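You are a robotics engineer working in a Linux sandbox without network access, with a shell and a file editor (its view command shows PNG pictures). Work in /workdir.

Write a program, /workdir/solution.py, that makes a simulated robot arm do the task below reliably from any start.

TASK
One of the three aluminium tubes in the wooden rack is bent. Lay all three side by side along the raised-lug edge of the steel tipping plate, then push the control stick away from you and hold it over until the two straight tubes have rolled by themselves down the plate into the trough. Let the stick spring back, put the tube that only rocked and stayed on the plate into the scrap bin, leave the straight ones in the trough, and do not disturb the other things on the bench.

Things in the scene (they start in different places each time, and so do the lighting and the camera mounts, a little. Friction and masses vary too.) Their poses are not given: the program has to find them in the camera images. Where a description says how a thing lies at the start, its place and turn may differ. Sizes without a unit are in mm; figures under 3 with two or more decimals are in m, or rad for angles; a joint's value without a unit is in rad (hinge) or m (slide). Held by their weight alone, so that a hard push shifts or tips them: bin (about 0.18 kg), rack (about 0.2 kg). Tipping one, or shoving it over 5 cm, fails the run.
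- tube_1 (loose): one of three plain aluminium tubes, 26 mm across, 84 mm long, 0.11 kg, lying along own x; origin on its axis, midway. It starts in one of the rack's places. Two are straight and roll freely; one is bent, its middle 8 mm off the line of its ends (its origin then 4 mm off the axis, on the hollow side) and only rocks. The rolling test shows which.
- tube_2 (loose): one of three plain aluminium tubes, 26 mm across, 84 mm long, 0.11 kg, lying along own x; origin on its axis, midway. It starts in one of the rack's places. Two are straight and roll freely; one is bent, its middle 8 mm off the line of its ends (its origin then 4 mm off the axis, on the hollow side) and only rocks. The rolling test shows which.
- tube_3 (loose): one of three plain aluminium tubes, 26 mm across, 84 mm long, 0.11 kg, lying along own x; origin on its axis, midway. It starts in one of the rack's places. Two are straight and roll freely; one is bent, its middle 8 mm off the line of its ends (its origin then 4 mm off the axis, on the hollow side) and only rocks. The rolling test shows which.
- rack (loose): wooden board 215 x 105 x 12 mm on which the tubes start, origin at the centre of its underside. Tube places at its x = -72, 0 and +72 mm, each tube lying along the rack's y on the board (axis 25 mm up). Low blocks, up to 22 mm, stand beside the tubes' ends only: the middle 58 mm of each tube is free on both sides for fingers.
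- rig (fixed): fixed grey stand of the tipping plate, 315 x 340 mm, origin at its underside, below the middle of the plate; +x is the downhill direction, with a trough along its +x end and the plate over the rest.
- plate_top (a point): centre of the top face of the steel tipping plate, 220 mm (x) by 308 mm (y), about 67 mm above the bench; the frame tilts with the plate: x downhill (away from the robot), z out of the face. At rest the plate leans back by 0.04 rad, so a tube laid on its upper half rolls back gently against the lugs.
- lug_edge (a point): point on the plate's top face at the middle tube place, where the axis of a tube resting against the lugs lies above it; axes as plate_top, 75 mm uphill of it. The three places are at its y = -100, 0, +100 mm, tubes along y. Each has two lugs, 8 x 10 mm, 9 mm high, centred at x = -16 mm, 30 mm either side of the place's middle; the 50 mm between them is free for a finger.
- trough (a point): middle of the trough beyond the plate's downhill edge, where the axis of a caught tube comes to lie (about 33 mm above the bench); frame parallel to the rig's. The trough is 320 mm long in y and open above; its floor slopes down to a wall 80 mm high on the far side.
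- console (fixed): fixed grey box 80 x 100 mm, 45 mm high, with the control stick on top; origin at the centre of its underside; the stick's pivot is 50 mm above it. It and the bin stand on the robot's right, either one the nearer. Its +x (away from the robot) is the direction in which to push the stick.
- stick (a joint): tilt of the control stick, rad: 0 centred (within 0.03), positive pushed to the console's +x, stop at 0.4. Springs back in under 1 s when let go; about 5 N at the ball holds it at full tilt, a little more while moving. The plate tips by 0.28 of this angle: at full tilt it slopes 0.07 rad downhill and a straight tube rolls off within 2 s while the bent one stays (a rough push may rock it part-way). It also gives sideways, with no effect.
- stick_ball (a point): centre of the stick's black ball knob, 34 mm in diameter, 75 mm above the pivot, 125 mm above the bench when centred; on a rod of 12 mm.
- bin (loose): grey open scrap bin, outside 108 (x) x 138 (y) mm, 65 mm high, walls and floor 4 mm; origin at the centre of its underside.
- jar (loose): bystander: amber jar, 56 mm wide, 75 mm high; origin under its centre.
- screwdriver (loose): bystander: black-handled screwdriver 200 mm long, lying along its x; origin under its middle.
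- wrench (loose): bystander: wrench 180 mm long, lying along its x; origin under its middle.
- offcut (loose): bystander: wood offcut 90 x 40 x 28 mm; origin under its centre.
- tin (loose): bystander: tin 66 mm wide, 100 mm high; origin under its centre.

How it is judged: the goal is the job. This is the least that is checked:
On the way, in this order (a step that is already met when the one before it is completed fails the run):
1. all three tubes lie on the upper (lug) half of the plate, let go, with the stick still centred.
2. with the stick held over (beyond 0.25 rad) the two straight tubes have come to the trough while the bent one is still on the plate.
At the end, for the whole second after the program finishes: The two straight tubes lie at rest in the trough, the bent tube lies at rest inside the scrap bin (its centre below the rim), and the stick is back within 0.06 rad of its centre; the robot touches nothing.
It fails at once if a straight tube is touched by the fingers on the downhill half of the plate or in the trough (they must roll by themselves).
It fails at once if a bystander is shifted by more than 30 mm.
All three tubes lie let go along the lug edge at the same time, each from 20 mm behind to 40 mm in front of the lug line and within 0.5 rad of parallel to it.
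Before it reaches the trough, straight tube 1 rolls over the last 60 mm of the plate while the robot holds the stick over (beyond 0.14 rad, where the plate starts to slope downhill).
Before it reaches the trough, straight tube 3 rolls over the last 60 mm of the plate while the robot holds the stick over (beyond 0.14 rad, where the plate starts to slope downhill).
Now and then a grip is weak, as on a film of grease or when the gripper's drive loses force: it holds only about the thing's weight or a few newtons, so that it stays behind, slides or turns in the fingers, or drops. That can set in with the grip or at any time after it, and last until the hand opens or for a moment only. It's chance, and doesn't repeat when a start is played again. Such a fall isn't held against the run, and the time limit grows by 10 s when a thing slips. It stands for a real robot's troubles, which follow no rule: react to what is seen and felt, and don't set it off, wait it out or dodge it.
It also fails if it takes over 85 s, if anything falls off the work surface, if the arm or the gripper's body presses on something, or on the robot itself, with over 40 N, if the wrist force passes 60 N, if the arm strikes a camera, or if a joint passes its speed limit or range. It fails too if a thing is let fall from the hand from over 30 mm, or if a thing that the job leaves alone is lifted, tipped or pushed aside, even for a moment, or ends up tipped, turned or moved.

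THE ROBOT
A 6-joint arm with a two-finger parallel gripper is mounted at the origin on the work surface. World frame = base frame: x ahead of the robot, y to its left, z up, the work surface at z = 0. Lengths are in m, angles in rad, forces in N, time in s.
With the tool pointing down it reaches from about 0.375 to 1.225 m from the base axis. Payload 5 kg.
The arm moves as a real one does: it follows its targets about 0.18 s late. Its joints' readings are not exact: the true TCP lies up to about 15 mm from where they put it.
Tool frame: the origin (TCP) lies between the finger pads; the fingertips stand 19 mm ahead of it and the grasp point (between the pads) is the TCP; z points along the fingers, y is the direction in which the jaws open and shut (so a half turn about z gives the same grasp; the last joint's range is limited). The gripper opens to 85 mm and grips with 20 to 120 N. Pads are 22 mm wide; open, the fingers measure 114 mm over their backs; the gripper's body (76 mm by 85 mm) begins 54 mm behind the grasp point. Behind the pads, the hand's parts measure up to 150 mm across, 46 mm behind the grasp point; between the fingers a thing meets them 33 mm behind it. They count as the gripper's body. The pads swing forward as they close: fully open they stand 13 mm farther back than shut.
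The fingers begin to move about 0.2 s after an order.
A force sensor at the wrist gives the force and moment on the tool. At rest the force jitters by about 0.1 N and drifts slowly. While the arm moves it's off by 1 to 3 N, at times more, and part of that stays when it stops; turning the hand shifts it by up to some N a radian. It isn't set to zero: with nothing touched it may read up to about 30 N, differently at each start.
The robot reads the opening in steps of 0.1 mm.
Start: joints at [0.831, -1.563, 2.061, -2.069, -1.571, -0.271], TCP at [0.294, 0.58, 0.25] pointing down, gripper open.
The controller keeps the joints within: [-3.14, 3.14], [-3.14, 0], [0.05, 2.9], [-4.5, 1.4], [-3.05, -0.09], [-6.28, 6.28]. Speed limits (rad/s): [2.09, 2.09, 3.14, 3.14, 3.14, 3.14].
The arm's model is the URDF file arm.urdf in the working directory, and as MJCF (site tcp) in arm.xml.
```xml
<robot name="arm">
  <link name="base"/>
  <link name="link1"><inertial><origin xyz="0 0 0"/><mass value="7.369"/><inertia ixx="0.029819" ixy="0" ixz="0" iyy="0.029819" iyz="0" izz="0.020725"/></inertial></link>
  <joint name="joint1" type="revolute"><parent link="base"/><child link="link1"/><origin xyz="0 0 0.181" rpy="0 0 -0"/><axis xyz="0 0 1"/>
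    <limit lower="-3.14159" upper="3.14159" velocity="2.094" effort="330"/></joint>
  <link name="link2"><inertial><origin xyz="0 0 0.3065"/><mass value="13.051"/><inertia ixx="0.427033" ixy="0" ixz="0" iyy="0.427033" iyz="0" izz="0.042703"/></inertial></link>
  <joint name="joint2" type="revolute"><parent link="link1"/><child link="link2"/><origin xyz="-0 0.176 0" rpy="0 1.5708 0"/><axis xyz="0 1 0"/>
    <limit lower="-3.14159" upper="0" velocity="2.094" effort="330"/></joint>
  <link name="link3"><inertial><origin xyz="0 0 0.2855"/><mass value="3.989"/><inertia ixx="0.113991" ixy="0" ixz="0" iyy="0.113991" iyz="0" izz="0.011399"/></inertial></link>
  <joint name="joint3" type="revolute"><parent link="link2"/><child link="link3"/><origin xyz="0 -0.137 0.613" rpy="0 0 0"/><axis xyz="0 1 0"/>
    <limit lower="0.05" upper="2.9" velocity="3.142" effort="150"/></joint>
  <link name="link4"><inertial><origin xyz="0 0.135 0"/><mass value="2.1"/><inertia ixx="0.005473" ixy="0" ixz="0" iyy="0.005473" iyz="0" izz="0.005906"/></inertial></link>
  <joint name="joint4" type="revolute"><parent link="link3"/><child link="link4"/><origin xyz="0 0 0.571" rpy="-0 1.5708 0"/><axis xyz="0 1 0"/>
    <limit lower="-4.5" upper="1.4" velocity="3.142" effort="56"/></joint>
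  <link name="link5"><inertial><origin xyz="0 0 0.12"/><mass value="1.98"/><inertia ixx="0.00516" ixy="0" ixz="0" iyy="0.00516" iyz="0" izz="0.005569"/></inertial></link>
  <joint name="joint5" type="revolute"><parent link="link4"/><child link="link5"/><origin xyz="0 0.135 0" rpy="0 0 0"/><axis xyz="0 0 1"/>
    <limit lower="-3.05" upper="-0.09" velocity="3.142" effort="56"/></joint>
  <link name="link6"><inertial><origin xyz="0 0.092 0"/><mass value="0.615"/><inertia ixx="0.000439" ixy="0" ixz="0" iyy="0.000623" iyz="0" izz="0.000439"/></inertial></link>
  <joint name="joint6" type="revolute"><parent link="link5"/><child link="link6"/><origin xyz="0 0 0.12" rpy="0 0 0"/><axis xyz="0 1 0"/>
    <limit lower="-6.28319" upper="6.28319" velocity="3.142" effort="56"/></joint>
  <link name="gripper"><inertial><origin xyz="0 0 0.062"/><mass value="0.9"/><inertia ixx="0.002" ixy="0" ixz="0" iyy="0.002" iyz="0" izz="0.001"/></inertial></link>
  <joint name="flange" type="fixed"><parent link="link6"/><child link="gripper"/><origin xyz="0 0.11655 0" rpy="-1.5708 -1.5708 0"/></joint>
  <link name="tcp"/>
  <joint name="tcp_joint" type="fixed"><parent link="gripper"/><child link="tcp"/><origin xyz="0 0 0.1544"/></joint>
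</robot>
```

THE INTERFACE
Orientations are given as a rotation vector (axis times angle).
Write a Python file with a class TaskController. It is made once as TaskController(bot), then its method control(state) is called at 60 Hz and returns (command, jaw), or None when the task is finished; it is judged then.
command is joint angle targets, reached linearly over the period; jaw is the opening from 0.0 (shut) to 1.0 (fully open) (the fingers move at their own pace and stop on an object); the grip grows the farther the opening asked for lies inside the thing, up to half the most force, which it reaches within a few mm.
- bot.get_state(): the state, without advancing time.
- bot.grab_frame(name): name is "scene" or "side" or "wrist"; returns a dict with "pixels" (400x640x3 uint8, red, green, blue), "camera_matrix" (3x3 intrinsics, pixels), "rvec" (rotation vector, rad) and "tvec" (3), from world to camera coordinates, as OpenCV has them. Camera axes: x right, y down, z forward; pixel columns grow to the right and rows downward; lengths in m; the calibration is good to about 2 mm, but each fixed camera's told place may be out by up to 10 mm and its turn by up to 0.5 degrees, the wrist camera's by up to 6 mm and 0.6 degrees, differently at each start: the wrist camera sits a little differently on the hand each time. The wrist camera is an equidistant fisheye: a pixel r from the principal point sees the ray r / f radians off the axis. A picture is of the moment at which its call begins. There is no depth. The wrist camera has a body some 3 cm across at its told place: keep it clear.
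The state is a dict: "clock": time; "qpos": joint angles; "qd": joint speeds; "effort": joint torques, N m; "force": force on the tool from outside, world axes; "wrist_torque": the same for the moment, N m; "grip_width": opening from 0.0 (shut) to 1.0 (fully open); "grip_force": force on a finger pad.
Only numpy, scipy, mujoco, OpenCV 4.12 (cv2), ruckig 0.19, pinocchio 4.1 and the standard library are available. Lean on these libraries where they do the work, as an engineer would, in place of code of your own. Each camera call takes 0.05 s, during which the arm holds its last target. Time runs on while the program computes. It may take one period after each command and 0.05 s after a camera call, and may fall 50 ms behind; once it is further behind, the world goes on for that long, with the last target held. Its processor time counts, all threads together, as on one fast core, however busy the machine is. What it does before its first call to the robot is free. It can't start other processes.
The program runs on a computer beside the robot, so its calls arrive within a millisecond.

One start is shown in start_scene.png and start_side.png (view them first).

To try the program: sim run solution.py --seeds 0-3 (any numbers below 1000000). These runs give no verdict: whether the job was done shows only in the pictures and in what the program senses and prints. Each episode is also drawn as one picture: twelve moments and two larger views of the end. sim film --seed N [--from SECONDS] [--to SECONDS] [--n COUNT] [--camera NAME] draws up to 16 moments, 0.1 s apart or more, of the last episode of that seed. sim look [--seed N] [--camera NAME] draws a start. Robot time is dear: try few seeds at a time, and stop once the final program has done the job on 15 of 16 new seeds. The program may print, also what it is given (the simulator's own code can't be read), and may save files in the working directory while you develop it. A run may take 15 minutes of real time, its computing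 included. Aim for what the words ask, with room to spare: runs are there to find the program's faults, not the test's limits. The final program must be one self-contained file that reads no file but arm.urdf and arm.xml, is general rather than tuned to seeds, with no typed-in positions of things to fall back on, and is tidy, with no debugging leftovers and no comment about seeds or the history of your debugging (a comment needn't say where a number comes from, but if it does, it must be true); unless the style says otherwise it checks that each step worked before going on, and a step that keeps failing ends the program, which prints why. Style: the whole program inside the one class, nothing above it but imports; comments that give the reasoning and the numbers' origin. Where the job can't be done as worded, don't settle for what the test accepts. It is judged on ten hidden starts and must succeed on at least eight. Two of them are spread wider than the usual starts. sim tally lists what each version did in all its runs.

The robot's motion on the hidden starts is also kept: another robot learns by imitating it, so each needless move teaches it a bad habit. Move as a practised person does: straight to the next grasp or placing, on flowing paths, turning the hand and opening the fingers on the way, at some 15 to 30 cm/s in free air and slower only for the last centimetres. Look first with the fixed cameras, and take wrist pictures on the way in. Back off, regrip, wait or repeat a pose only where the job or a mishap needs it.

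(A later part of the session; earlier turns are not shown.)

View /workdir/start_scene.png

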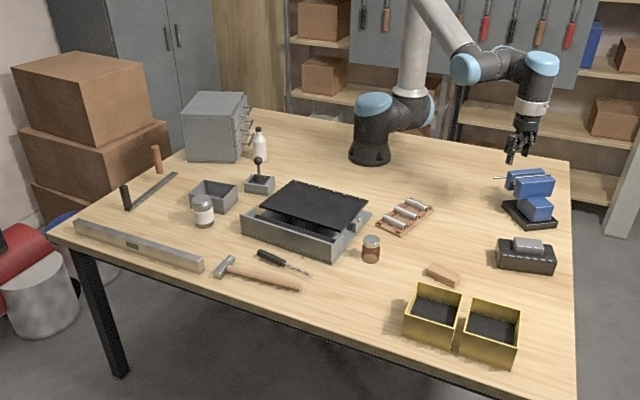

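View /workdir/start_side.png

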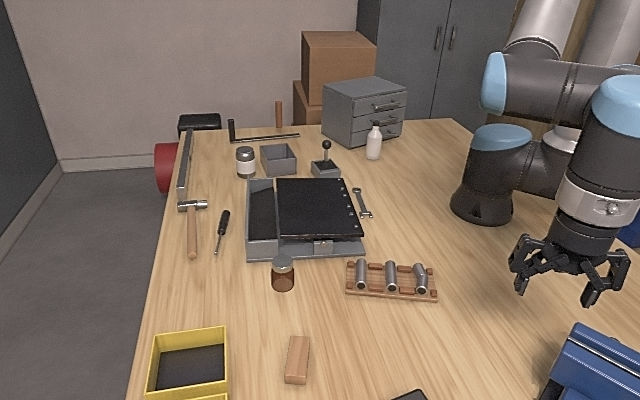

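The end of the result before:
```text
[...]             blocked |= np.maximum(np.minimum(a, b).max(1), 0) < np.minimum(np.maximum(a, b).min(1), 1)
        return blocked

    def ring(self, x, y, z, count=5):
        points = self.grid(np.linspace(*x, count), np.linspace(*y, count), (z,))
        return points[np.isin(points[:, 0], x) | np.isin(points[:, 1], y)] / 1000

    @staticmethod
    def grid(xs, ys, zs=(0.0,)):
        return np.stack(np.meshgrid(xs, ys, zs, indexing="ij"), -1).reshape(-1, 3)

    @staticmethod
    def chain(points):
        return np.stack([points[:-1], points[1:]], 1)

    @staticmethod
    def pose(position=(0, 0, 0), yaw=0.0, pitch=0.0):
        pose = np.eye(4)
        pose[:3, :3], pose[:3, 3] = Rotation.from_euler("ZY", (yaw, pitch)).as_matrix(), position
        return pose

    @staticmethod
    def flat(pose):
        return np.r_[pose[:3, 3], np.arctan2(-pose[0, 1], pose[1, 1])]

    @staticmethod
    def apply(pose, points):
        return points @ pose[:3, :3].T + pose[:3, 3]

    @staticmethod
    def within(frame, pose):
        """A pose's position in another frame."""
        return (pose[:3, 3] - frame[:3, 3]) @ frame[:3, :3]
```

```bash
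cd /workdir && cp solution.py dev/solution_notes.py && wc solution.py && sed -n 1,470p solution.py
```

```bash
cd /workdir && sed -n 471,1000p solution.py
```

```text
 1026  6867 57574 solution.py
import cv2
import mujoco
import numpy as np
import ruckig
from scipy.spatial.transform import Rotation


class TaskController:
    """Sorts the bent tube from the straight ones by the rolling test.

    The fixed cameras find everything to a centimetre or two.  On the way in, the wrist camera,
    calibrated against the finger pads in its own picture, finds each thing again in the frame of
    the joint readings, so that the arm's own error drops out.  All finding is done by fitting the
    edges of known shapes, which holds up under changing light and glare.

    The job is one generator that yields once per control period.  It steers a hand target
    (x, y, z, yaw; fingers always down) by laying jerk-limited strokes over one another, so that
    lift, crossing, correction and descent run together into one path.  Yaw is the direction in
    which the jaws shut.  Every tube frame here has the tube along its y, like the rack and the
    plate, so a tube's yaw is also the hand's.  Shapes and openings are in mm, all else in m.
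    """

    PERIOD = 1 / 60
    ACROSS = np.array([1.0, 1.0, 0.0, 1.0])     # the axes of a level stroke
    UP = np.array([0.0, 0.0, 1.0, 0.0])
    RADIUS = 0.013
    LEAN = -0.04                                # slope of the plate at rest
    SLOTS = (0.072, 0.0, -0.072)
    # Farthest place first, so no tube is carried over another.  The outer ones are drawn in by
    # 2 mm, which evens out the room to the neighbour and to the plate's side.
    PLACES = (-0.098, 0.0, 0.098)
    # 12 mm in front of the lug line (x = -75): a bent tube clears the lugs whichever way it points.
    LAY_X = -0.063
    # TCP above a held tube's axis: the tips then reach 8 mm below it and stay 5 mm off the ground.
    GRIP_RISE = 0.011
    # 48 mm leaves 11 mm to the tube and more to its neighbours.  14 mm is far enough inside the
    # tube for the full grip, and the fingers run on to it if the tube is gone.
    OPEN, SHUT = 48.0, 14.0
    CARRY = 0.125       # TCP over the bench: a held tube passes 25 mm above plate and jar
    OVER_BALL = 0.185   # the same for the stick's ball, whose top is at 142 mm
    TRIES = 4
    # Least share of a shape's edges to be found: about two thirds of the lowest seen in true fits.
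    GOOD_FIT = dict(rack=0.18, rig=0.4, console=0.3, bin=0.25)

    class Mishap(Exception):
        """A tube is not where it should be; looking again and another try may put that right."""

    class Failure(Exception):
        """The job cannot go on."""

    def __init__(self, bot):
        cv2.setNumThreads(0)
        self.bot = bot
        self.arm = mujoco.MjModel.from_xml_path("arm.xml")
        self.arm_data = mujoco.MjData(self.arm)
        self.models = self.build_models()
        self.poses = {}             # rig, rack, console and bin, in the frame of the joint readings
        self.sighted = set()        # those of them that the wrist camera has measured
        self.cameras = {}           # the fixed cameras' poses relative to the rig
        self.first_views = {}
        self.mount = np.eye(4)      # correction to the wrist camera's told place, in the tool frame
        self.in_rack = list(self.SLOTS)
        self.laid = []              # the places on the plate that hold a tube
        self.tested = False
        self.holding = False
        self.off_centre = 0.0       # how far along the held tube from its middle it is gripped
        self.opening = 85.0
        self.time = 0.0
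        self.script = None

    def control(self, state):
        self.state = state
        if self.script is None:
            self.q = np.array(state["qpos"], float)
            self.stop_at(self.here())
            self.script = self.job()
        try:
            if self.holding and self.width() < 21:      # a held tube keeps the jaws at 23 to 26 mm
                self.holding = False
                self.script.throw(self.Mishap("the tube slipped from the fingers"))
            else:
                next(self.script)
        except StopIteration:
            return None
        except self.Failure as reason:
            print(f"Stopped: {reason}.")
            return None
        # The strokes have their own clock, which stands still during a camera call, so that the
        # target never jumps.
        self.time += self.PERIOD
        self.q = self.inverse(self.goal - self.to_go())
        return self.q, self.opening / 85

    # ------------------------------------------------------------------------------ the job

    def job(self):
        self.survey()
        for slot in self.SLOTS:
            yield from self.transfer(self.pick_from_rack(slot), self.lay, self.count_as_laid)
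        yield from self.go_to_stick()
        bent = yield from self.rolling_test()
        yield from self.leave_stick()
        yield from self.transfer(self.pick_at(bent, 0.165, 0.018), self.scrap, self.count_as_scrapped)
        print("Done: the straight tubes rolled into the trough and the bent one is in the bin.")

    def transfer(self, pick, put, count_as_done):
        """Picks a tube and puts it down; after a mishap, finds it where it lies and starts over."""
        for _ in range(self.TRIES):
            try:
                yield from pick
                yield from put()
                return
            except self.Mishap as mishap:
                print(f"{self.state['clock']:.1f} s: {mishap}.")
            tube = yield from self.find_stray(self.here())
            if count_as_done(tube):
                return
            pick = self.pick_at(tube)
        raise self.Failure(f"a tube was still not in its place after {self.TRIES} tries")

    def pick_from_rack(self, slot):
        def spot():
            return self.poses["rack"] @ self.pose((slot, 0, 0.025))

        self.opening = self.OPEN
        yield from self.travel(self.flat(spot()), self.CARRY)
        if "rack" not in self.sighted:      # the fixed cameras may be 4 cm out: correct that early
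            yield from self.arrive(0.07)
            yield from self.sight("rack")
        yield from self.approach(self.flat(spot()))
        view = yield from self.sight("rack")
        self.in_rack.remove(slot)
        tube = yield from self.measure_tube(view, spot(), 0.008, (0,))
        yield from self.grasp(tube)

    def pick_at(self, rough, height=0.14, reach=0.012):
        """Picks a tube that lies within the given reach of a rough pose."""
        x, y, z = self.within(self.plate(), rough)
        if z > 0 and abs(x) < 0.11 and abs(y) < 0.154:
            if x > -0.02 and not self.tested:
                raise self.Mishap("the tube lies too far down the plate to be touched")
            # No tube lies behind the lug line, but the plate's rear edge could pass for one.
            rough = self.pose(self.plate()[:3, 0] * max(0, reach - 0.076 - x)) @ rough
        yield from self.travel(self.flat(rough), height, rise=0.012)
        self.opening = self.OPEN
        yield from self.approach(self.flat(rough))
        tube = yield from self.measure_tube(self.look(), rough, reach, (-0.15, 0, 0.15))
        yield from self.grasp(tube)

    def grasp(self, tube):
        self.off_centre, self.opening, roomy = self.plan_grasp(tube)
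        target = self.flat(tube @ self.pose((0, self.off_centre, 0))) + self.UP * self.GRIP_RISE
        # Where the hand may not fit, it feels its way down.
        short = yield from self.lower(target, creep=not roomy)
        if short > 0.004 or self.state["grip_force"] > 2:
            raise self.Mishap("the fingers met something on the way down")
        self.opening = self.SHUT
        firm = yield from self.wait(0.8, lambda: self.state["grip_force"] > 20 and self.width() < 30)
        if not firm:
            raise self.Mishap("the fingers did not get a firm grip")
        self.holding = True

    def plan_grasp(self, tube):
        """The grip nearest the tube's middle at which lugs, blocks and walls leave the hand room."""
        solids = self.solids("rig") + self.solids("rack") + self.solids("console")
        doubt = 0 if "bin" in self.sighted else 10
        solids.append(self.box((-54 - doubt, 54 + doubt), (-69 - doubt, 69 + doubt), (0, 65), self.poses["bin"]))
        solids += [self.box((-13, 13), (-42, 42), (-13, 13), other) for other in self.other_tubes()]
        level = self.pose(tube[:3, 3], self.flat(tube)[3])
        options = []
        for opening in (self.OPEN, 40.0, 34.0):
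            # The underside of the hand in mm from the tube's axis: the ground that the fingertips
            # sweep as they shut, then outwards and upwards over knuckles and links.
            out = np.r_[np.linspace(15, opening / 2 + 9, 5), opening / 2 + np.array([16, 25, 35]), 68]
            up = np.r_[np.full(5, -7), 5, 32, 40, 80]
            points = np.array([(side * x, y, z) for x, z in zip(out, up) for side in (-1, 1)
                               for y in np.linspace(-1, 1, 5) * (12 if z < 10 else 16)]) / 1000
            for shift in np.arange(-9, 10) * 0.003:
                blocked = self.hidden(self.apply(level, points + (0, shift, 0)), tube[:3, 3] + (0, 0, 9), solids)
                options.append((blocked.sum(), abs(shift), -opening, shift))
        blocked, _, opening, shift = min(options)
        self.note("plan", blocked, shift * 1000, opening)
        return shift, -opening, blocked == 0

    def lay(self):
        place = next(place for place in self.PLACES if place not in self.laid)

        def target():       # the tube is let go 1.5 mm above the plate
            spot = self.pose((self.LAY_X, place + self.off_centre, self.RADIUS + 0.0015))
            return self.flat(self.plate() @ spot) + self.UP * self.GRIP_RISE

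        # Only a stray tube, picked from beyond its place, has to be carried over those already laid.
        over_others = self.goal[1] < target()[1] + 0.05
        yield from self.travel(target(), self.CARRY + 0.02 * over_others, rise=self.lift_out())
        if "rig" not in self.sighted:
            yield from self.arrive(0.05)
            yield from self.sight("rig")
        yield from self.set_down(target(), self.OPEN)
        self.laid.append(place)

    def lift_out(self):
        """How far to rise before moving off: more from a tube lying close beside rig or bin."""
        beside_rig = abs(self.within(self.poses["rig"], self.pose(self.goal[:3]))[1]) < 0.24
        return 0.06 if beside_rig and self.goal[2] < self.bench() + 0.06 else 0.02

    def set_down(self, target, opening):
        """Lowers the held tube and lets go.  One that has slid or turned in the grip lands early."""
        short = yield from self.lower(target)
        if short > 0.018:
            yield from self.lower(target, limit=20, creep=True)     # enough to turn it level between the pads
            if self.here()[2] - target[2] > 0.018:
                raise self.Failure("something keeps the tube from being set down")
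        self.holding = False
        self.opening = opening
        if not (yield from self.wait(1.0, lambda: self.width() > 30)):
            raise self.Failure("the fingers do not open")

    def count_as_laid(self, tube):
        """A tube that fell squarely into a free place needs no second handling."""
        x, y, _ = self.within(self.plate(), tube)
        square = abs(self.flat(tube)[3] - self.flat(self.poses["rig"])[3]) < 0.12
        places = [p for p in self.PLACES if p not in self.laid and abs(y - p) < 0.006]
        if places and square and -0.08 < x < -0.05:
            self.laid += places
            return True
        return False

    def pad_at(self, x, z):
        """The hand pose that, with the jaws 56 mm open, holds the 34 mm ball at x on the console."""
        return self.flat(self.poses["console"] @ self.pose((x + 0.011, 0, z)))

    def go_to_stick(self):
        """Sets off for the stick; on the way the fixed cameras check the row of tubes."""
        for _ in range(self.TRIES):
            yield from self.travel(self.pad_at(-0.014, 0), self.OVER_BALL)
            self.opening = 56.0
            yield from self.arrive(0.12)
            on_plate, _ = yield from self.read_lanes(-0.06)
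            self.laid = [place for place, x in on_plate.items() if x < -0.035]
            if len(self.laid) == 3:
                return
            print(f"{self.state['clock']:.1f} s: a tube is not in its place at the lugs.")
            tube = yield from self.find_stray(self.flat(self.plate() @ self.pose((-0.075, 0, 0))))
            if not self.count_as_laid(tube):
                yield from self.transfer(self.pick_at(tube), self.lay, self.count_as_laid)
        raise self.Failure("the three tubes could not be laid along the lug edge")

    def rolling_test(self):
        """Holds the stick over until two tubes are in the trough; returns the one that stayed."""
        yield from self.approach(self.pad_at(-0.014, 0.126))
        yield from self.sight("console")
        # Plate and stick are linked, and the tubes' weight draws the ball 7 mm back (measured in
        # wrist pictures).  The pad comes down behind that and first eases the stick to its centre,
        # so that the test begins with the stick centred and the tubes at rest.
        if (yield from self.lower(self.pad_at(-0.014, 0.126), settle=0.012)) > 0.008:
            raise self.Failure("the fingers met something on the way down to the stick")
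        self.move(self.pad_at(0.0005, 0.126), speed=0.045)
        yield from self.guard(12, 0.0005)
        # Touch trials met the stop 31 mm on, the give of the fingers included, so 28.5 mm is all
        # but full tilt.  The pad follows the ball down its arc.  Spring and friction make some
        # 7 N, so 12 N can only be the stop.  An even push keeps the bent tube from rocking away.
        self.move(self.pad_at(0.0285, 0.121), speed=0.045)
        yield from self.guard(12, 0.001)
        deadline = self.state["clock"] + 5      # a straight tube needs 2 s at the most
        while True:
            yield from self.wait(0.15)
            stayed, caught = yield from self.read_lanes(0.06)
            sorted_out = len(stayed) == 1 and len(caught - set(stayed)) == 2
            if sorted_out or self.state["clock"] > deadline:
                break
        self.move(self.pad_at(-0.009, 0.126), speed=0.09)
        yield from self.arrive(0.012)
        if len(stayed) != 1 or not caught:
            yield from self.withdraw(self.OVER_BALL)
            raise self.Failure(f"the rolling test left {len(stayed)} tubes on the plate and {len(caught)} seen in the trough")
        if not sorted_out:
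            print("Two tubes rolled off the plate, but the trough's wall hides one of them.")
        self.laid, self.tested = [], True
        place, x = stayed.popitem()
        return self.plate() @ self.pose((x, place, self.RADIUS))

    def leave_stick(self):
        """Starts to rise off the ball, and sees that it has sprung back."""
        self.move(self.UP * (self.bench() + 0.165), self.UP)
        yield from self.wait(1, lambda: self.to_go()[2] < 0.02)
        spots = self.grid(np.linspace(-0.012, 0.03, 43), (-0.002, 0, 0.002), (0.125,))
        for _ in range(self.TRIES):
            scores = self.score_map([self.look()], self.models["ball"], self.poses["console"], spots, (0,))
            self.note("ball", spots[scores.argmax()] * 1000, scores.max())
            if spots[scores.argmax(), 0] < 0.0045:      # 0.06 rad on the 75 mm stick
                return
            yield from self.wait(0.3)
        raise self.Failure("the stick does not spring back")

    def scrap(self):
        def target():
            # The tube goes in crosswise, 8 mm above the floor: only along the bin's 130 mm is
            # there room for the knuckles.  The camera is then on the far side, off the bottle
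            # and other tall things near the robot's base.
            spot = self.pose((self.off_centre, 0, 0.004 + self.RADIUS + 0.008), -np.pi / 2)
            return self.flat(self.poses["bin"] @ spot) + self.UP * self.GRIP_RISE

        way = np.linspace(self.goal[:2], target()[:2], 30)
        past_ball = np.linalg.norm(way - self.poses["console"][:2, 3], axis=1).min() < 0.1
        yield from self.travel(target(), self.OVER_BALL if past_ball else 0.145, rise=self.lift_out())
        yield from self.approach(target(), 0.08)
        yield from self.sight("bin")
        yield from self.set_down(target(), 36.0)
        yield from self.withdraw(0.12)
        if not self.tube_in_bin(self.look()):
            raise self.Mishap("the tube is not to be seen in the bin")

    def count_as_scrapped(self, tube):
        return bool((np.abs(self.within(self.poses["bin"], tube)) < (0.05, 0.065, 0.06)).all())

    # ------------------------------------------------------------------------------ motion

    def forward(self, q):
        self.arm_data.qpos[:] = q
        mujoco.mj_kinematics(self.arm, self.arm_data)
        tool = np.eye(4)
        tool[:3, :3] = self.arm_data.site_xmat[0].reshape(3, 3)
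        tool[:3, 3] = self.arm_data.site_xpos[0]
        return tool

    def inverse(self, target):
        """Newton steps from the last command; the target moves only millimetres in a period."""
        c, s = np.cos(target[3]), np.sin(target[3])
        wanted = np.array([[-s, c, 0], [c, s, 0], [0, 0, -1]])
        q, jacobian = self.q, np.zeros((6, 6))
        for _ in range(2):
            tool = self.forward(q)
            mujoco.mj_comPos(self.arm, self.arm_data)
            mujoco.mj_jacSite(self.arm, self.arm_data, jacobian[:3], jacobian[3:], 0)
            turn = Rotation.from_matrix(wanted @ tool[:3, :3].T).as_rotvec()
            q = q + np.linalg.solve(jacobian, np.r_[target[:3] - tool[:3, 3], turn])
        return q

    def here(self):
        tool = self.forward(self.state["qpos"])
        return np.r_[tool[:3, 3], np.arctan2(tool[1, 1], tool[0, 1])]

    def width(self):
        return 85 * self.state["grip_width"]

    def stop_at(self, target):
        self.goal, self.strokes = target, []

    @staticmethod
    def length(step):
        """A radian of turn counts as 0.2 m, which holds the wrist to 1.4 rad/s."""
        return max(np.linalg.norm(step[:3]), 0.2 * abs(step[3]))

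    def move(self, target, axes=1.0, speed=0.27):
        """Adds the stroke that takes the given axes from the present goal to the target."""
        step = (target - self.goal) * axes
        length = self.length(step)
        if length < 1e-5:
            return
        order, profile = ruckig.InputParameter(1), ruckig.Trajectory(1)
        order.current_position, order.target_position = [length], [0.0]
        order.max_velocity, order.max_acceleration, order.max_jerk = [speed], [1.0], [5.0]
        ruckig.Ruckig(1).calculate(order, profile)
        self.strokes.append((self.time, profile, step / length))
        self.goal = self.goal + step

    def to_go(self):
        self.strokes = [s for s in self.strokes if self.time - s[0] < s[1].duration]
        return sum((way * profile.at_time(self.time - start)[0][0]
                    for start, profile, way in self.strokes), np.zeros(4))

    def wait(self, seconds, done=lambda: False):
        """Lets time pass; says whether the condition came true within it."""
        end = self.state["clock"] + seconds
        while not done():
            if self.state["clock"] >= end:
                return False
            yield
        return True

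    def arrive(self, distance):
        yield from self.wait(8, lambda: self.length(self.to_go() * self.ACROSS) <= distance)

    def travel(self, target, height, rise=0.02):
        """Makes for the height, and sets off towards the target once the hand has risen clear."""
        if not 0.33 < np.hypot(*target[:2]) < 1.15:
            raise self.Failure("a tube or its place is out of the arm's reach")
        start, height = self.goal[2] - self.to_go()[2], self.bench() + height
        self.move(self.UP * height, self.UP, 0.27 if height > start else 0.1)
        yield from self.wait(3, lambda: self.goal[2] - self.to_go()[2] >= min(start + rise, height - 0.005))
        self.move(target, self.ACROSS)

    def approach(self, target, clearance=0.047):
        """Curves down towards a point over the target; returns when it is time for a picture.

        In dim light the wrist camera blurs at crossing speed, so that is near the crossing's end.
        The hand sinks on while the picture is worked on, its tips still above what is to be gripped.
        """
        self.move(target, self.ACROSS)
        yield from self.arrive(0.025)
        self.move(target + self.UP * clearance, self.UP, 0.15)
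        yield from self.arrive(0.002)

    def withdraw(self, height):
        self.move(self.UP * (self.bench() + height), self.UP)
        yield from self.wait(3, lambda: abs(self.here()[2] - self.goal[2]) < 0.005)

    def lower(self, target, settle=0.002, limit=8, creep=False):
        """Descends on the target, slowly at the last; returns how far above it the hand stopped."""
        self.move(target, self.ACROSS)
        yield from self.arrive(0.002 if creep else 0.02)
        if self.goal[2] > target[2] + 0.04 and not creep:
            self.move(target + self.UP * 0.022, self.UP, 0.18)
        if not (yield from self.guard(limit, until=lambda: -self.to_go()[2] < 0.012)):
            self.move(target, self.UP, 0.02 if creep else 0.06)
            yield from self.guard(limit, settle)
        return self.goal[2] - target[2]

    def guard(self, limit, settle=0.0, until=lambda: False):
        """Follows the strokes to their end, but stops on meeting a force; says whether it did.

        The sensor is off by up to 3 N while the arm moves, so limits start well above that.
        """
        forces = [self.state["force"]]

        def pressed():
            forces.append(self.state["force"])
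            return np.linalg.norm(np.mean(forces[-2:], axis=0) - np.mean(forces[:6], axis=0)) > limit

        end = self.state["clock"] + 5
        while not until() and np.linalg.norm((self.here() - self.goal)[:3]) >= settle:
            if pressed():
                self.note("contact", self.here() * 1000, (self.goal - self.here()) * 1000, forces[-1] - forces[0])
                self.stop_at(self.here())
                return True
            if self.state["clock"] > end:
                raise self.Failure("the arm does not reach its target")
            yield
        return False

    # ------------------------------------------------------------------------------ finding things

    def note(self, *a):
        pass

    def bench(self):
        """The height of the bench as the joint readings have it; the arm's error is in it."""
        return self.poses["rig"][2, 3]

    def plate(self, slope=LEAN):
        return self.poses["rig"] @ self.pose((0, 0, 0.067), pitch=slope)

    def from_afar(self, name):
        return self.models.get(name + "_from_afar", self.models[name])

    def solids(self, name):
        return [(self.poses[name] @ frame, low, high) for frame, low, high in self.models[name]["solid"]]

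    def other_tubes(self):
        """Where the tubes lie that are not being handled."""
        return ([self.poses["rack"] @ self.pose((slot, 0, 0.025)) for slot in self.in_rack]
                + [self.plate() @ self.pose((-0.072, place, self.RADIUS)) for place in self.laid])

    def survey(self):
        """Finds the rig in both fixed cameras, ties them together by it, then finds the rest."""
        self.calibrate(self.look())
        self.first_views = {name: self.look(name) for name in ("side", "scene")}
        views = list(self.first_views.values())
        spots = self.grid(np.arange(0.35, 0.9, 0.01), np.arange(-0.3, 0.3, 0.01))
        each = self.scan(views, "rig", spots, np.arange(-8, 9) / 16, 0.02)
```

```text
        rig = self.poses["rig"] = self.between(each)
        for (name, view), found in zip(self.first_views.items(), each):
            self.cameras[name] = np.linalg.inv(found) @ view["pose"]
            view["pose"], view["screens"] = rig @ self.cameras[name], self.solids("rig")
        # The rack is sought on the rig's left, bin and console on its right.  The console is small
        # and may be half hidden, so it comes last, when the bin can no longer be taken for it.
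        for name, side in (("rack", 1), ("bin", -1), ("console", -1)):
            spots = self.grid(np.arange(0.25, 0.9, 0.006), rig[1, 3] + side * np.arange(0.15, 0.6, 0.006))
            spots = spots[np.abs(self.apply(np.linalg.inv(rig), spots)[:, 1]) > 0.21]
            if name == "console":
                spots = spots[(np.abs(self.apply(np.linalg.inv(self.poses["bin"]), spots)[:, :2]) > (0.085, 0.11)).any(1)]
            turns = np.arange(-7, 8) / 8 if name == "rack" else np.arange(-4, 5) * 0.15
            self.poses[name] = self.between(self.scan(views, name, spots, turns, 0.008))

    def scan(self, views, name, spots, turns, disagreement):
        """Searches many spots for a thing; returns its pose as each of the views has it."""
        model = self.from_afar(name)
        for view in views:      # only where both views show something grey is it worth trying
            grey = cv2.dilate(self.fields(view)[..., 2], np.ones((5, 5)))
            pixels = self.project(view, spots + (0, 0, model["grey"][:, 2].min())).astype(np.float32)
            spots = spots[cv2.remap(grey, pixels[None], None, cv2.INTER_LINEAR)[0] > 0.3]
            if len(spots) == 0:
                raise self.Failure(f"the fixed cameras do not show the {name}")
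        # The cameras disagree a little, so each may shift the best few places before they are judged.
        options = []
        for spot, turn in self.peaks(self.score_map(views, model, np.eye(4), spots, turns), spots, 3):
            found = [self.search([view], model, self.pose(spots[spot], turns[turn]), disagreement,
                                 turns=(-0.05, 0, 0.05), step=disagreement / 4) for view in views]
            options.append((np.mean([score for _, score in found]), [pose for pose, _ in found]))
        score, poses = max(options, key=lambda option: option[0])
        self.note("scan", name, score, max([o[0] for o in options if np.linalg.norm((o[1][0] - poses[0])[:3, 3]) > 0.04] + [0]))
        if score < 0.35:
            raise self.Failure(f"the fixed cameras do not show the {name}")
        return [self.fit(view, model, pose, (4, 3), shift=0.005)[0] for view, pose in zip(views, poses)]

    @staticmethod
    def peaks(scores, spots, count):
        """The (spot, turn) indices of the best scores that lie at least 4 cm apart."""
        best = scores.max(0)
        for _ in range(count):
            spot = best.argmax()
            yield spot, scores[:, spot].argmax()
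            best[np.linalg.norm(spots - spots[spot], axis=1) < 0.04] = -np.inf

    def between(self, poses):
        *position, yaw = np.mean([self.flat(pose) for pose in poses], axis=0)
        return self.pose(position, yaw)

    def calibrate(self, view):
        """Finds the wrist camera's true place on the hand from where it sees the open pads."""
        view = dict(view, pose=view["told"], screens=[])
        pads = self.pad_model(self.width())
        start, _ = self.search([view], pads, np.eye(4), 0.0075, np.linspace(-0.012, 0.006, 7), step=0.0015)
        found, quality = self.fit(view, pads, start, (4, 3), shift=0.005, rise=0.005, turn=1e-4)
        self.note("pads", found[:3, 3] * 1000, quality)
        if quality < 0.45:
            raise self.Failure("the wrist camera cannot make out the finger pads")
        # Touch trials on the plate showed that this fit puts the fingertips 3 mm short.
        self.mount = self.pose(-found[:3, 3] - (0, 0, 0.003))

    def sight(self, name):
        """Measures a thing with the wrist camera while the arm moves on; returns the picture.

        Rack and rig are large enough to give their distance by their size.  Once the rig has
        given the bench's height and the camera's tilt, only place and turn are left to find.
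        """
        model, level_known = self.models[name], "rig" in self.sighted
        # Parallel edges lie only millimetres apart, so the fit is started from several places.
        heights = (0,) if level_known else (-0.005, 0, 0.005) if self.sighted else np.linspace(-0.009, 0.016, 6)
        slack = {} if level_known else dict(rise=0.01, tilt=0.006)
        for _ in range(self.TRIES):
            view = self.look()
            fits = [self.fit(view, model, self.poses[name], (4, 3), **slack)] if name in self.sighted else []
            for height in heights:
                start, _ = self.search([view], model, self.poses[name], 0.012 if name in self.sighted else 0.044,
                                       (height,), (0,) if name == "rig" else (-0.06, 0, 0.06))
                yield
                fits.append(self.fit(view, model, start, (5, 3, 3), shift=0.01, **slack))
                yield
            best = max(fits, key=lambda fit: fit[1])[0]
            for nudge in np.r_[np.eye(3)[:2], -np.eye(3)[:2]] * 0.003:
                fits.append(self.fit(view, model, best @ self.pose(nudge), (3, 3), **slack))
            found, quality = max(fits, key=lambda fit: fit[1])
            self.note("sight", name, self.flat(found) * 1000, np.array([f[1] for f in fits]) * 100)
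            if quality > self.GOOD_FIT[name]:
                break
            yield from self.wait(0.15)
        else:
            raise self.Failure(f"the wrist camera cannot make out the {name}")
        # The thing stands level, so any tilt in the fit is the camera's.  Turning that out about
        # the TCP keeps the calibration on the pads.
        levelling, tcp = np.eye(4), view["tool"][:3, 3]
        levelling[:3, :3] = Rotation.from_rotvec(np.cross(found[:3, 2], (0, 0, 1))).as_matrix()
        levelling[:3, 3] = tcp - levelling[:3, :3] @ tcp
        found, view["pose"] = levelling @ found, levelling @ view["pose"]
        if not level_known:
            shift = (found - self.poses[name])[:3, 3]
            for other, pose in self.poses.items():      # the rest is off by much the same
                pose[:3, 3] += shift * ((0, 0, 1) if other in self.sighted else 1)
            if name == "rig":
                self.mount = np.linalg.inv(view["tool"]) @ view["pose"] @ np.linalg.inv(view["told"])
        self.poses[name] = found
        self.sighted.add(name)
        return view

    def measure_tube(self, view, rough, reach, turns):
        """The middle of the tube near a rough pose, trying it straight and bent either way."""
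        options = []
        for bend in (0.0, -0.008, 0.008):
            model = self.tube_model(bend)
            start, score = self.search([view], model, rough @ self.pose((bend / 2, 0, 0)), reach, turns=turns, step=0.002)
            found, quality = self.fit(view, model, start, (3, 3))
            options.append((score + quality - 10 * abs(self.within(rough, found)[0]), found, bend, score))
            yield
        _, found, bend, score = max(options, key=lambda option: option[0])
        self.note("tube", bend, self.flat(found) * 1000, np.array([o[0] for o in options]) * 100, score)
        if score < 0.48:
            raise self.Mishap("the wrist camera shows no tube where one should be")
        return found

    def read_lanes(self, slope):
        """What the fixed cameras see in the three lanes: {place: x} on the plate, {place} in the trough.

        A tube's few pixels are best told by what has changed since the start.  Plate and trough
        are smooth, and so is their glare, while a tube adds light and dark bands across its lane.
        In trials a tube measured over 0.1 and a bare lane under 0.03.
        """
        def banding(name, now, then, xs, ys, z):
            points = self.grid(xs, ys, (z,)).reshape(len(xs), len(ys), 3)
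            first = dict(self.first_views[name], pose=views[name]["pose"])
            new, old = (cv2.remap(view["image"], self.project(view, self.apply(frame, points)).astype(np.float32),
                                  None, cv2.INTER_LINEAR)[..., 0] for view, frame in ((views[name], now), (first, then)))
            change = cv2.blur(new - old, (5, 1))
            return np.convolve(np.abs(change[3:] - change[:-3]).mean(1), np.ones(14) / 14, "valid")

        views, on_plate, in_trough, rig, sc = {}, {}, set(), self.poses["rig"], []
        for name in self.cameras:
            views[name] = self.look(name)
            yield
        xs = np.arange(-0.08, 0.1, 0.002)
        for place in self.PLACES:
            ys = place + np.linspace(-0.022, 0.022, 12)
            bands = np.mean([banding(name, self.plate(slope), self.plate(), xs, ys, self.RADIUS) for name in views], 0)
            if bands.max() > 0.07:
                on_plate[place] = xs[bands.argmax() + 8]    # the middle of the 32 mm that were summed
            # Only the side camera sees into the trough, and less well behind its near end wall.
            t = banding("side", rig, rig, np.arange(0.15, 0.195, 0.002), ys - 0.015, 0.036).max()
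            if t > 0.1:
                in_trough.add(place)
            sc += [bands.max() * 100, t * 100]
        self.note("lanes", np.array(sc))
        return on_plate, in_trough

    def tube_in_bin(self, view):
        """The bin's floor is plain grey, while a tube has steep shading between glint and flank."""
        xs, ys = np.arange(-0.042, 0.043, 0.002), np.arange(-0.056, 0.057, 0.002)
        points = self.apply(self.poses["bin"], self.grid(xs, ys, (0.004 + self.RADIUS,)))
        pixels = self.project(view, points).astype(np.float32).reshape(len(xs), len(ys), 2)
        floor = cv2.remap(view["image"], pixels, None, cv2.INTER_LINEAR, borderMode=cv2.BORDER_REPLICATE)[..., 0]
        hidden = self.hidden(points, view["pose"][:3, 3], view["screens"] + self.solids("bin"))
        clear = cv2.dilate(hidden.reshape(floor.shape).astype(np.uint8), np.ones((7, 7))) == 0
        glint = floor - cv2.morphologyEx(floor, cv2.MORPH_OPEN, np.ones((15, 15)))      # bright and under 30 mm wide
        self.note("in bin", np.sort(glint * clear, axis=None)[-60], clear.mean())
        return np.count_nonzero(glint[clear] > 0.25) > 60

    def ground(self, spots):
        """The given spots, each raised to the axis of a tube lying there."""
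        heights = np.full(len(spots), self.bench())
        on_rack = (np.abs(self.apply(np.linalg.inv(self.poses["rack"]), spots)[:, :2]) < (0.105, 0.05)).all(1)
        x, y, _ = self.apply(np.linalg.inv(self.poses["rig"]), spots).T
        on_plate = (np.abs(x) < 0.11) & (np.abs(y) < 0.154)
        heights += np.select([on_rack, on_plate], [0.012, 0.067 - self.LEAN * x])
        return np.c_[spots[:, :2], heights + self.RADIUS]

    def find_stray(self, where):
        """Rises to look for a tube that got away, and returns its pose once it lies still."""
        stop = self.goal - self.to_go()
        stop[2] = max(stop[2], self.here()[2])      # the fingers must not follow a fallen tube down
        self.stop_at(stop)
        self.opening = self.OPEN
        if self.width() > 21:                       # they may still be round it
            yield from self.wait(0.6, lambda: self.width() > 32)
        near_ball = np.linalg.norm(self.here()[:2] - self.poses["console"][:2, 3]) < 0.15
        yield from self.travel(where, self.OVER_BALL if near_ball else 0.16)
        yield from self.wait(3, lambda: self.length(self.here() - self.goal) < 0.01)
        tube = None
        for _ in range(2 * self.TRIES):
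            views = [self.look(name) for name in ("wrist", *self.cameras)]
            over_bin = np.linalg.norm(self.here()[:2] - self.poses["bin"][:2, 3]) < 0.09
            if self.tested and over_bin and self.tube_in_bin(views[0]):
                return self.poses["bin"] @ self.pose((0, 0, 0.004 + self.RADIUS))
            if tube is not None:
                again, score = self.search(views, self.tube_model(0), tube, 0.012, step=0.003)
                self.note("again", self.within(tube, again) * 1000, score)
                if score > 0.25 and np.linalg.norm(self.within(tube, again)) < 0.007:
                    return tube
            tube = self.best_stray(views, where)
            yield from self.wait(0.1)
        raise self.Failure("a tube that got away cannot be found lying still")

    def vacant(self, spots):
        """Which spots a stray tube can be taken from: not trough, rig's foot, bin or console,
        and not another tube's place."""
        x, y, z = self.apply(np.linalg.inv(self.poses["rig"]), spots).T
        free = (x < -0.125) | (x > 0.21) | (np.abs(y) > 0.18) | ((z > 0.06) & (x < 0.11))
        for name, half in (("bin", (0.064, 0.079)), ("console", (0.05, 0.06))):
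            free &= (np.abs(self.apply(np.linalg.inv(self.poses[name]), spots)[:, :2]) > half).any(1)
        for other in self.other_tubes():
            free &= (np.abs(self.apply(np.linalg.inv(other), spots)) > (0.018, 0.05, 0.015)).any(1)
        return free

    def best_stray(self, views, where):
        """The two fixed views propose places for a stray tube, and all three views choose."""
        model, turns = self.tube_model(0), np.arange(-6, 6) * np.pi / 12
        span = np.arange(-0.3, 0.3, 0.007)
        spots = self.ground(self.grid(where[0] + span, where[1] + span))
        spots = spots[self.vacant(spots)]
        # On the bare bench, what looked like a tube at the start is a tool or an edge.
        before = [dict(view, pose=self.poses["rig"] @ self.cameras[name], screens=[])
                  for name, view in self.first_views.items()]
        clutter = np.maximum(self.score_map(before, model, np.eye(4), spots, turns), 0)
        clutter[:, spots[:, 2] > self.bench() + 0.02] = 0
        scores = self.score_map(views[1:], model, np.eye(4), spots, turns) - clutter
        screened = [dict(view, screens=view["screens"] + self.solids("rig")) for view in views]
        tube = self.choose_stray(screened, spots, turns, scores, clutter, 0.45)
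        if tube is None:
            # Close behind the rig only the wrist camera sees it.  Its fisheye changes a tube's
            # outline from place to place, so that ground is searched in 8 cm tiles; one view alone
            # has to be more convincing.
            x, y, _ = self.apply(np.linalg.inv(self.poses["rig"]), spots).T
            tiles, scores = np.round((spots[:, :2] - where[:2]) / 0.08), np.zeros_like(scores)
            for tile in self.grid(range(-2, 3), range(-2, 3))[:, :2]:
                inside = (tiles == tile).all(1) & (x > -0.22) & (np.abs(y) < 0.27)
                if inside.any():
                    scores[:, inside] = self.score_map(screened[:1], model, np.eye(4), spots[inside], turns)
            tube = self.choose_stray(screened[:1], spots, turns, scores - clutter, clutter, 0.85)
< truncated lines 237-293 >
...xx, yy, xy = (cv2.transform(p, np.ones((1, 3))) for p in (gx * gx, gy * gy, gx * gy))
            total = xx + yy + 0.15 ** 2
            grey = np.clip(1.3 - 1.3 * image[..., 1] / float(np.percentile(image[::8, ::8, 1], 75)), 0, 1)
            view["fields"] = cv2.GaussianBlur(cv2.merge([(xx - yy) / total, 2 * xy / total, grey]), (0, 0), 1.0)
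        return view["fields"]

    def visible_edges(self, view, model, pose):
        camera = view["pose"][:3, 3]
        eye = (camera - pose[:3, 3]) @ pose[:3, :3]
        edges = model["edges"][~self.hidden(model["edges"].mean(1), eye, model["solid"])]
        if "curved" in model:
            edges = np.concatenate([edges, model["curved"](eye)])
        edges = self.apply(pose, edges)
        pixels = self.project(view, edges.mean(1))
        inside = (pixels > 4).all(1) & (pixels < (635, 395)).all(1)
        return edges[inside & ~self.hidden(edges.mean(1), camera, view["screens"])]

    def match(self, view, model, pose, shifts):
        fields, edges = self.fields(view), self.visible_edges(view, model, pose)
        if len(edges) < 6:
            return np.zeros(len(shifts))
        edges = edges[::len(edges) // 120 + 1]
        along = np.diff(self.project(view, edges), axis=1)[:, 0]
        angle = 2 * np.arctan2(along[:, 1], along[:, 0])
        length = np.minimum(np.linalg.norm(along, axis=1), 6)
        points = [edges.mean(1)]
        weights = [-np.c_[np.cos(angle), np.sin(angle), 0 * angle] * (2 * length / length.sum())[:, None]]
        camera, turn = view["pose"][:3, 3], view["pose"][:3, :3]
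        eye = (camera - pose[:3, 3]) @ pose[:3, :3]
        wood = model["wood"][~self.hidden(model["wood"], eye, model["solid"])]
        for probes, weight in ((model["grey"], 0.5), (wood, -0.5)):
            probes = self.apply(pose, probes)
            probes = probes[~self.hidden(probes, camera, view["screens"])]
            points.append(probes)
            weights.append(np.tile([0, 0, weight / max(len(probes), 1)], (len(probes), 1)))
        points, weights = np.concatenate(points), np.concatenate(weights)
        if "midline" in model:
            # One side of a tube looks like any straight edge, so only the weaker side counts.
            left = ((points - pose[:3, 3]) @ pose[:3, 0] < model["midline"])[:, None]
            sides = [2 * weights * left, 2 * weights * ~left]
        else:
            sides = [weights]
        points, shifts = ((points - camera) @ turn).astype(np.float32), (shifts @ turn).astype(np.float32)
        u, v = self.lens(view, *(shifts[:, None, axis] + points[:, axis] for axis in range(3)))
        scale = len(fields) / len(view["image"])
        samples = cv2.remap(fields, u * scale, v * scale, cv2.INTER_LINEAR).reshape(len(shifts), -1)
        return np.min([samples @ side.ravel().astype(np.float32) for side in sides], axis=0)

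    def score_map(self, views, model, frame, spots, turns):
        """Mean match over the views for every turn (rows) and spot (columns), given in a frame."""
        middle = spots.mean(0)
        shifts = (spots - middle) @ frame[:3, :3].T
        return np.array([np.mean([self.match(view, model, frame @ self.pose(middle, turn), shifts) for view in views], 0)
                         for turn in turns])

    def search(self, views, model, pose, reach, heights=(0,), turns=(0,), step=0.004):
        """The best match within a window about a pose, and its score."""
        span = np.arange(-reach, reach + 1e-6, step)
        spots = self.grid(span, span, heights)
        scores = self.score_map(views, model, pose, spots, turns)
        turn, spot = np.unravel_index(scores.argmax(), scores.shape)
        return pose @ self.pose(spots[spot], turns[turn]), scores.max()

    def fit(self, view, model, start, reaches, shift=0.003, rise=1e-4, tilt=1e-4, turn=0.1):
        prior = 1 / np.square([shift, shift, rise, tilt, tilt, turn])
        pose = start
        for reach in reaches:
            edges = self.visible_edges(view, model, pose)
            if len(edges) < 6:
                return start, 0.0
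            share = np.linspace(0.15, 0.85, 5)[:, None]
            pixels = self.project(view, edges[:, :1] * (1 - share) + edges[:, 1:] * share)
            along = pixels[:, -1] - pixels[:, 0]
            length = np.linalg.norm(along, axis=1) + 1e-9
            normal = along[:, ::-1] * (1, -1) / length[:, None]
            steps = np.arange(-reach - 2, reach + 3.0)
            taps = (pixels[:, :, None] + normal[:, None, None] * steps[:, None]).astype(np.float32)
            profile = cv2.remap(view["image"], taps.reshape(len(edges), -1, 2), None, cv2.INTER_LINEAR,
                                borderMode=cv2.BORDER_REPLICATE).reshape(len(edges), 5, -1, 3).mean(1)
            contrast = np.linalg.norm(profile[:, 2:] - profile[:, :-2], axis=2)
            left, mid, right = contrast[:, :-2], contrast[:, 1:-1], contrast[:, 2:]
            offset = steps[2:-2] + np.clip(0.5 * (right - left) / np.maximum(2 * mid - left - right, 1e-6), -0.5, 0.5)
            strength = ((mid >= left) & (mid > right)) * mid ** 2 / (mid ** 2 + 0.12 ** 2)
            centres, axes = edges.mean(1), np.eye(3)[:, None]
            nudges = 1e-4 * np.concatenate([axes + 0 * centres, np.cross(axes, centres - pose[:3, 3])])
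            jacobian = ((self.project(view, centres + nudges) - self.project(view, centres)) * normal).sum(2).T / 1e-4
            drift = np.r_[pose[:3, 3] - start[:3, 3], Rotation.from_matrix(pose[:3, :3] @ start[:3, :3].T).as_rotvec()]
            change, rows, size = np.zeros(6), np.arange(len(edges)), np.minimum(length / 5, 1)
            for spread in np.geomspace(0.6 * reach, max(1.0, 0.2 * reach), 7):
                votes = strength * np.exp(-0.5 * ((offset - (jacobian @ change)[:, None]) / spread) ** 2)
                best = votes.argmax(1)
                support = votes[rows, best] * size
                weighted = jacobian.T * support / (0.7 * spread) ** 2
                change = np.linalg.solve(weighted @ jacobian + np.diag(prior), weighted @ offset[rows, best] - prior * drift)
            pose = pose.copy()
            pose[:3, 3] += change[:3]
            pose[:3, :3] = Rotation.from_rotvec(change[3:]).as_matrix() @ pose[:3, :3]
        return pose, support.sum() / max(size.sum(), 20)

    # ------------------------------------------------------------------ shapes

    def build_models(self):
        box, ring, both = self.box, self.ring, (-1, 1)
        plate = self.pose((0, 0, 0.067), pitch=-0.04)
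        sheet = [box((-110, 110), (-154, 154), (-8, 0), plate)]
        lugs = [box((-95, -87), (y - 5, y + 5), (0, 9), plate) for y in (-130, -70, -30, 30, 70, 130)]
        stand = [box((-115, 200), (-170, 170), (0, 9)), box((192, 199), (-167, 167), (9, 80))]
        stand += [box((116, 192), (160 * k, 167 * k), (9, 64)) for k in both]
        rig = sheet + lugs + stand + [box((110, 192), (-160, 160), (0, 20))]
        lug_tops = self.box_edges(lugs, 0.014)
        lug_tops = lug_tops[self.apply(np.linalg.inv(plate), lug_tops)[..., 2].min(1) > 0.008]
        along_rear = np.linspace(-140, 140, 9)
        rack = [box((-107.5, 107.5), (-52.5, 52.5), (0, 12))]
        rack += [box((i * a, i * b), (29 * j, 46 * j), (12, 22)) for i in both for j in both for a, b in ((19, 53), (91, 104))]
        console = [box((-39, 39), (-49, 49), (0, 45))]      # its rounded edges show 1 mm inside its size
        corners = np.array([(-1, -1), (1, -1), (1, 1), (-1, 1), (-1, -1)]) * 0.033
        panel = np.concatenate([self.chain(np.linspace((*a, 0.046), (*b, 0.046), 7)) for a, b in self.chain(corners)])
        angle = np.linspace(0, 2 * np.pi, 13)
        boot = self.chain(np.c_[25 * np.cos(angle), 25 * np.sin(angle), np.full(13, 48)] / 1000)
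        walls = [box((50 * k, 54 * k), (-69, 69), (0, 65)) for k in both]
        walls += [box((-54, 54), (65 * k, 69 * k), (0, 65)) for k in both]
        ball = np.array([0, 0, 0.125])
        return dict(
            rig_from_afar=dict(edges=self.box_edges(sheet + lugs + stand, 0.014), solid=rig,
                               grey=ring((-95, 180), (-140, 140), 65), wood=ring((-135, 220), (-190, 190), 0)),
            # Close up the trough's many parallel edges mislead; the lugs matter most and count threefold.
            rig=dict(edges=np.concatenate([self.box_edges(sheet, 0.012)] + 3 * [lug_tops]), solid=rig,
                     grey=self.grid((-104, -98), along_rear, (63,)) / 1000,
                     wood=self.grid((-118, -124), along_rear, (63,)) / 1000),
            rack=dict(edges=self.box_edges(rack, 0.013), solid=rack,
                      grey=self.grid((-72, 0, 72), (-30, -10, 10, 30), (30,)) / 1000,
                      wood=self.grid((-102, -36, 36, 102), (-30, 0, 30), (12,)) / 1000),
            # With tubes on the plate the stick leans, so close to it counts only as hiding things.
            console=dict(edges=np.r_[self.box_edges(console, 0.012), panel, boot],
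                         solid=console + [box((-22, 12), (-15, 15), (108, 140))],
                         grey=ring((-30, 30), (-40, 40), 45, 3), wood=ring((-55, 55), (-65, 65), 0)),
            console_from_afar=dict(edges=self.box_edges(console, 0.012), solid=console,
                                   curved=lambda eye: np.r_[self.ball_outline(ball, 0.017, eye),
                                                            self.rod_outline(ball * 0.56, ball * 0.84, 0.006, eye)],
                                   grey=np.r_[ring((-30, 30), (-40, 40), 45, 3), ring((-6, 6), (-6, 6), 125, 3)],
                                   wood=np.r_[ring((-55, 55), (-65, 65), 0), ring((-28, 28), (-28, 28), 125, 3)]),
            ball=dict(edges=np.zeros((0, 2, 3)), solid=[], curved=lambda eye: self.ball_outline(0 * ball, 0.017, eye),
                      grey=ring((-8, 8), (-8, 8), 0, 3), wood=np.zeros((0, 3))),
            bin=dict(edges=self.box_edges([box((-54, 54), (-69, 69), (0, 65)), box((-50, 50), (-65, 65), (4, 65))], 0.014),
                     solid=walls + [box((-54, 54), (-69, 69), (0, 4))],
                     grey=ring((-44, 44), (-59, 59), 60, 4), wood=ring((-69, 69), (-84, 84), 0)))

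    def tube_model(self, bend):
        ends = np.array([[-bend, -0.042, 0], [-bend, 0.042, 0]])

        def outline(eye):
            parts = []
            for end in ends:
                axis = end / np.linalg.norm(end)
                up = eye - end - axis * ((eye - end) @ axis)
                up /= np.linalg.norm(up)
                angle = np.linspace(-1.3, 1.3, 5)[:, None]
                parts.append(self.rod_outline(0 * end, end, self.RADIUS, eye))
                for side in (1, -1) if (eye - end) @ axis > 0 else (1,):
                    parts.append(self.chain(end + self.RADIUS * (side * np.cos(angle) * up + np.sin(angle) * np.cross(axis, up))))
            return np.concatenate(parts)

        spine = np.concatenate([ends * share for share in (0.15, 0.5, 0.85)])
        return dict(edges=np.zeros((0, 2, 3)), solid=[], curved=outline, midline=-bend / 2,
                    grey=np.r_[spine + (0.006, 0, 0), spine - (0.006, 0, 0)],
                    wood=np.r_[spine + (0.021, 0, 0), spine - (0.021, 0, 0)])

    @staticmethod
    def tip_reach(opening):
        return 19 - 57.2 + np.sqrt(57.5 ** 2 - (opening / 2 - 5.7) ** 2)

    def pad_model(self, opening):
        tip, half, lines = self.tip_reach(opening), 10.7, []
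        faces = (opening / 2 + 0.2) * np.array([-1, 1])
        for face in faces:
            rubber, back = face + np.sign(face) * np.array([1.5, 6.7])
            lines += [((half, face, tip), (-half, face, tip), 5), ((-half, face, tip), (-half, face, tip - 24), 5),
                      ((half, face, tip), (half, back, tip), 3), ((half, back, tip), (half, back, tip - 24), 5),
                      ((half, rubber, tip - 2), (half, rubber, tip - 26), 4)]
        return dict(edges=np.concatenate([self.chain(np.linspace(*line)) for line in lines]) / 1000, solid=[],
                    grey=self.grid((0,), faces, tip - np.array([3, 10, 20])) / 1000, wood=np.zeros((0, 3)))

    def hand_boxes(self, tool):
        half, tip = self.width() / 2, self.tip_reach(self.width())
        boxes = [self.box((-22, 22), (-75, 75), (-100, -48), tool)]
        for k in (-1, 1):
            boxes.append(self.box((-13, 13), (k * (half - 1), k * (half + 16)), (tip - 45, tip + 1), tool))
            boxes.append(self.box((-22, 22), (k * (half - 2), k * (half + 40)), (-70, tip - 40), tool))
        if self.holding:
            boxes.append(self.box((-46, 46), (-18, 18), (-3, 22), tool))
        return boxes

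    @staticmethod
    def box(x, y, z, frame=np.eye(4)):
        return (frame, *(np.sort([x, y, z]).T / 1000))

    def box_edges(self, boxes, piece):
        edges = []
        for frame, low, high in boxes:
            for corner in self.grid(*zip(low, high)):
                for axis in np.flatnonzero(corner == low):
                    other = np.where(np.arange(3) == axis, high, corner)
                    count = round((high - low)[axis] / piece + 0.2)
                    edges.append(self.apply(frame, self.chain(np.linspace(corner, other, count + 1))))
        return np.concatenate(edges)

    def ball_outline(self, centre, radius, eye):
        distance = np.linalg.norm(eye - centre)
        towards, sine = (eye - centre) / distance, radius / distance
        across = np.cross(towards, (1, 0, 0.1))
        across /= np.linalg.norm(across)
        angle = np.linspace(0, 2 * np.pi, 17)[:, None]
        rim = np.cos(angle) * across + np.sin(angle) * np.cross(towards, across)
        return self.chain(centre + radius * (sine * towards + np.sqrt(1 - sine ** 2) * rim))

    def rod_outline(self, start, end, radius, eye):
        axis = (end - start) / np.linalg.norm(end - start)
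        towards = eye - start - axis * ((eye - start) @ axis)
        sine = min(radius / np.linalg.norm(towards), 1.0)
        towards /= np.linalg.norm(towards)
        line = np.linspace(start, end, 5) + radius * sine * towards
        side = radius * np.sqrt(1 - sine ** 2) * np.cross(axis, towards)
        return np.concatenate([self.chain(line + side), self.chain(line - side)])

    @staticmethod
    def hidden(points, eye, boxes):
        blocked = np.zeros(len(points), bool)
        for frame, low, high in boxes:
            start = (points - frame[:3, 3]) @ frame[:3, :3]
            ray = (eye - frame[:3, 3]) @ frame[:3, :3] - start + 1e-9
            a, b = (low + 2e-4 - start) / ray, (high - 2e-4 - start) / ray
            blocked |= np.maximum(np.minimum(a, b).max(1), 0) < np.minimum(np.maximum(a, b).min(1), 1)
        return blocked

    def ring(self, x, y, z, count=5):
        points = self.grid(np.linspace(*x, count), np.linspace(*y, count), (z,))
        return points[np.isin(points[:, 0], x) | np.isin(points[:, 1], y)] / 1000
```

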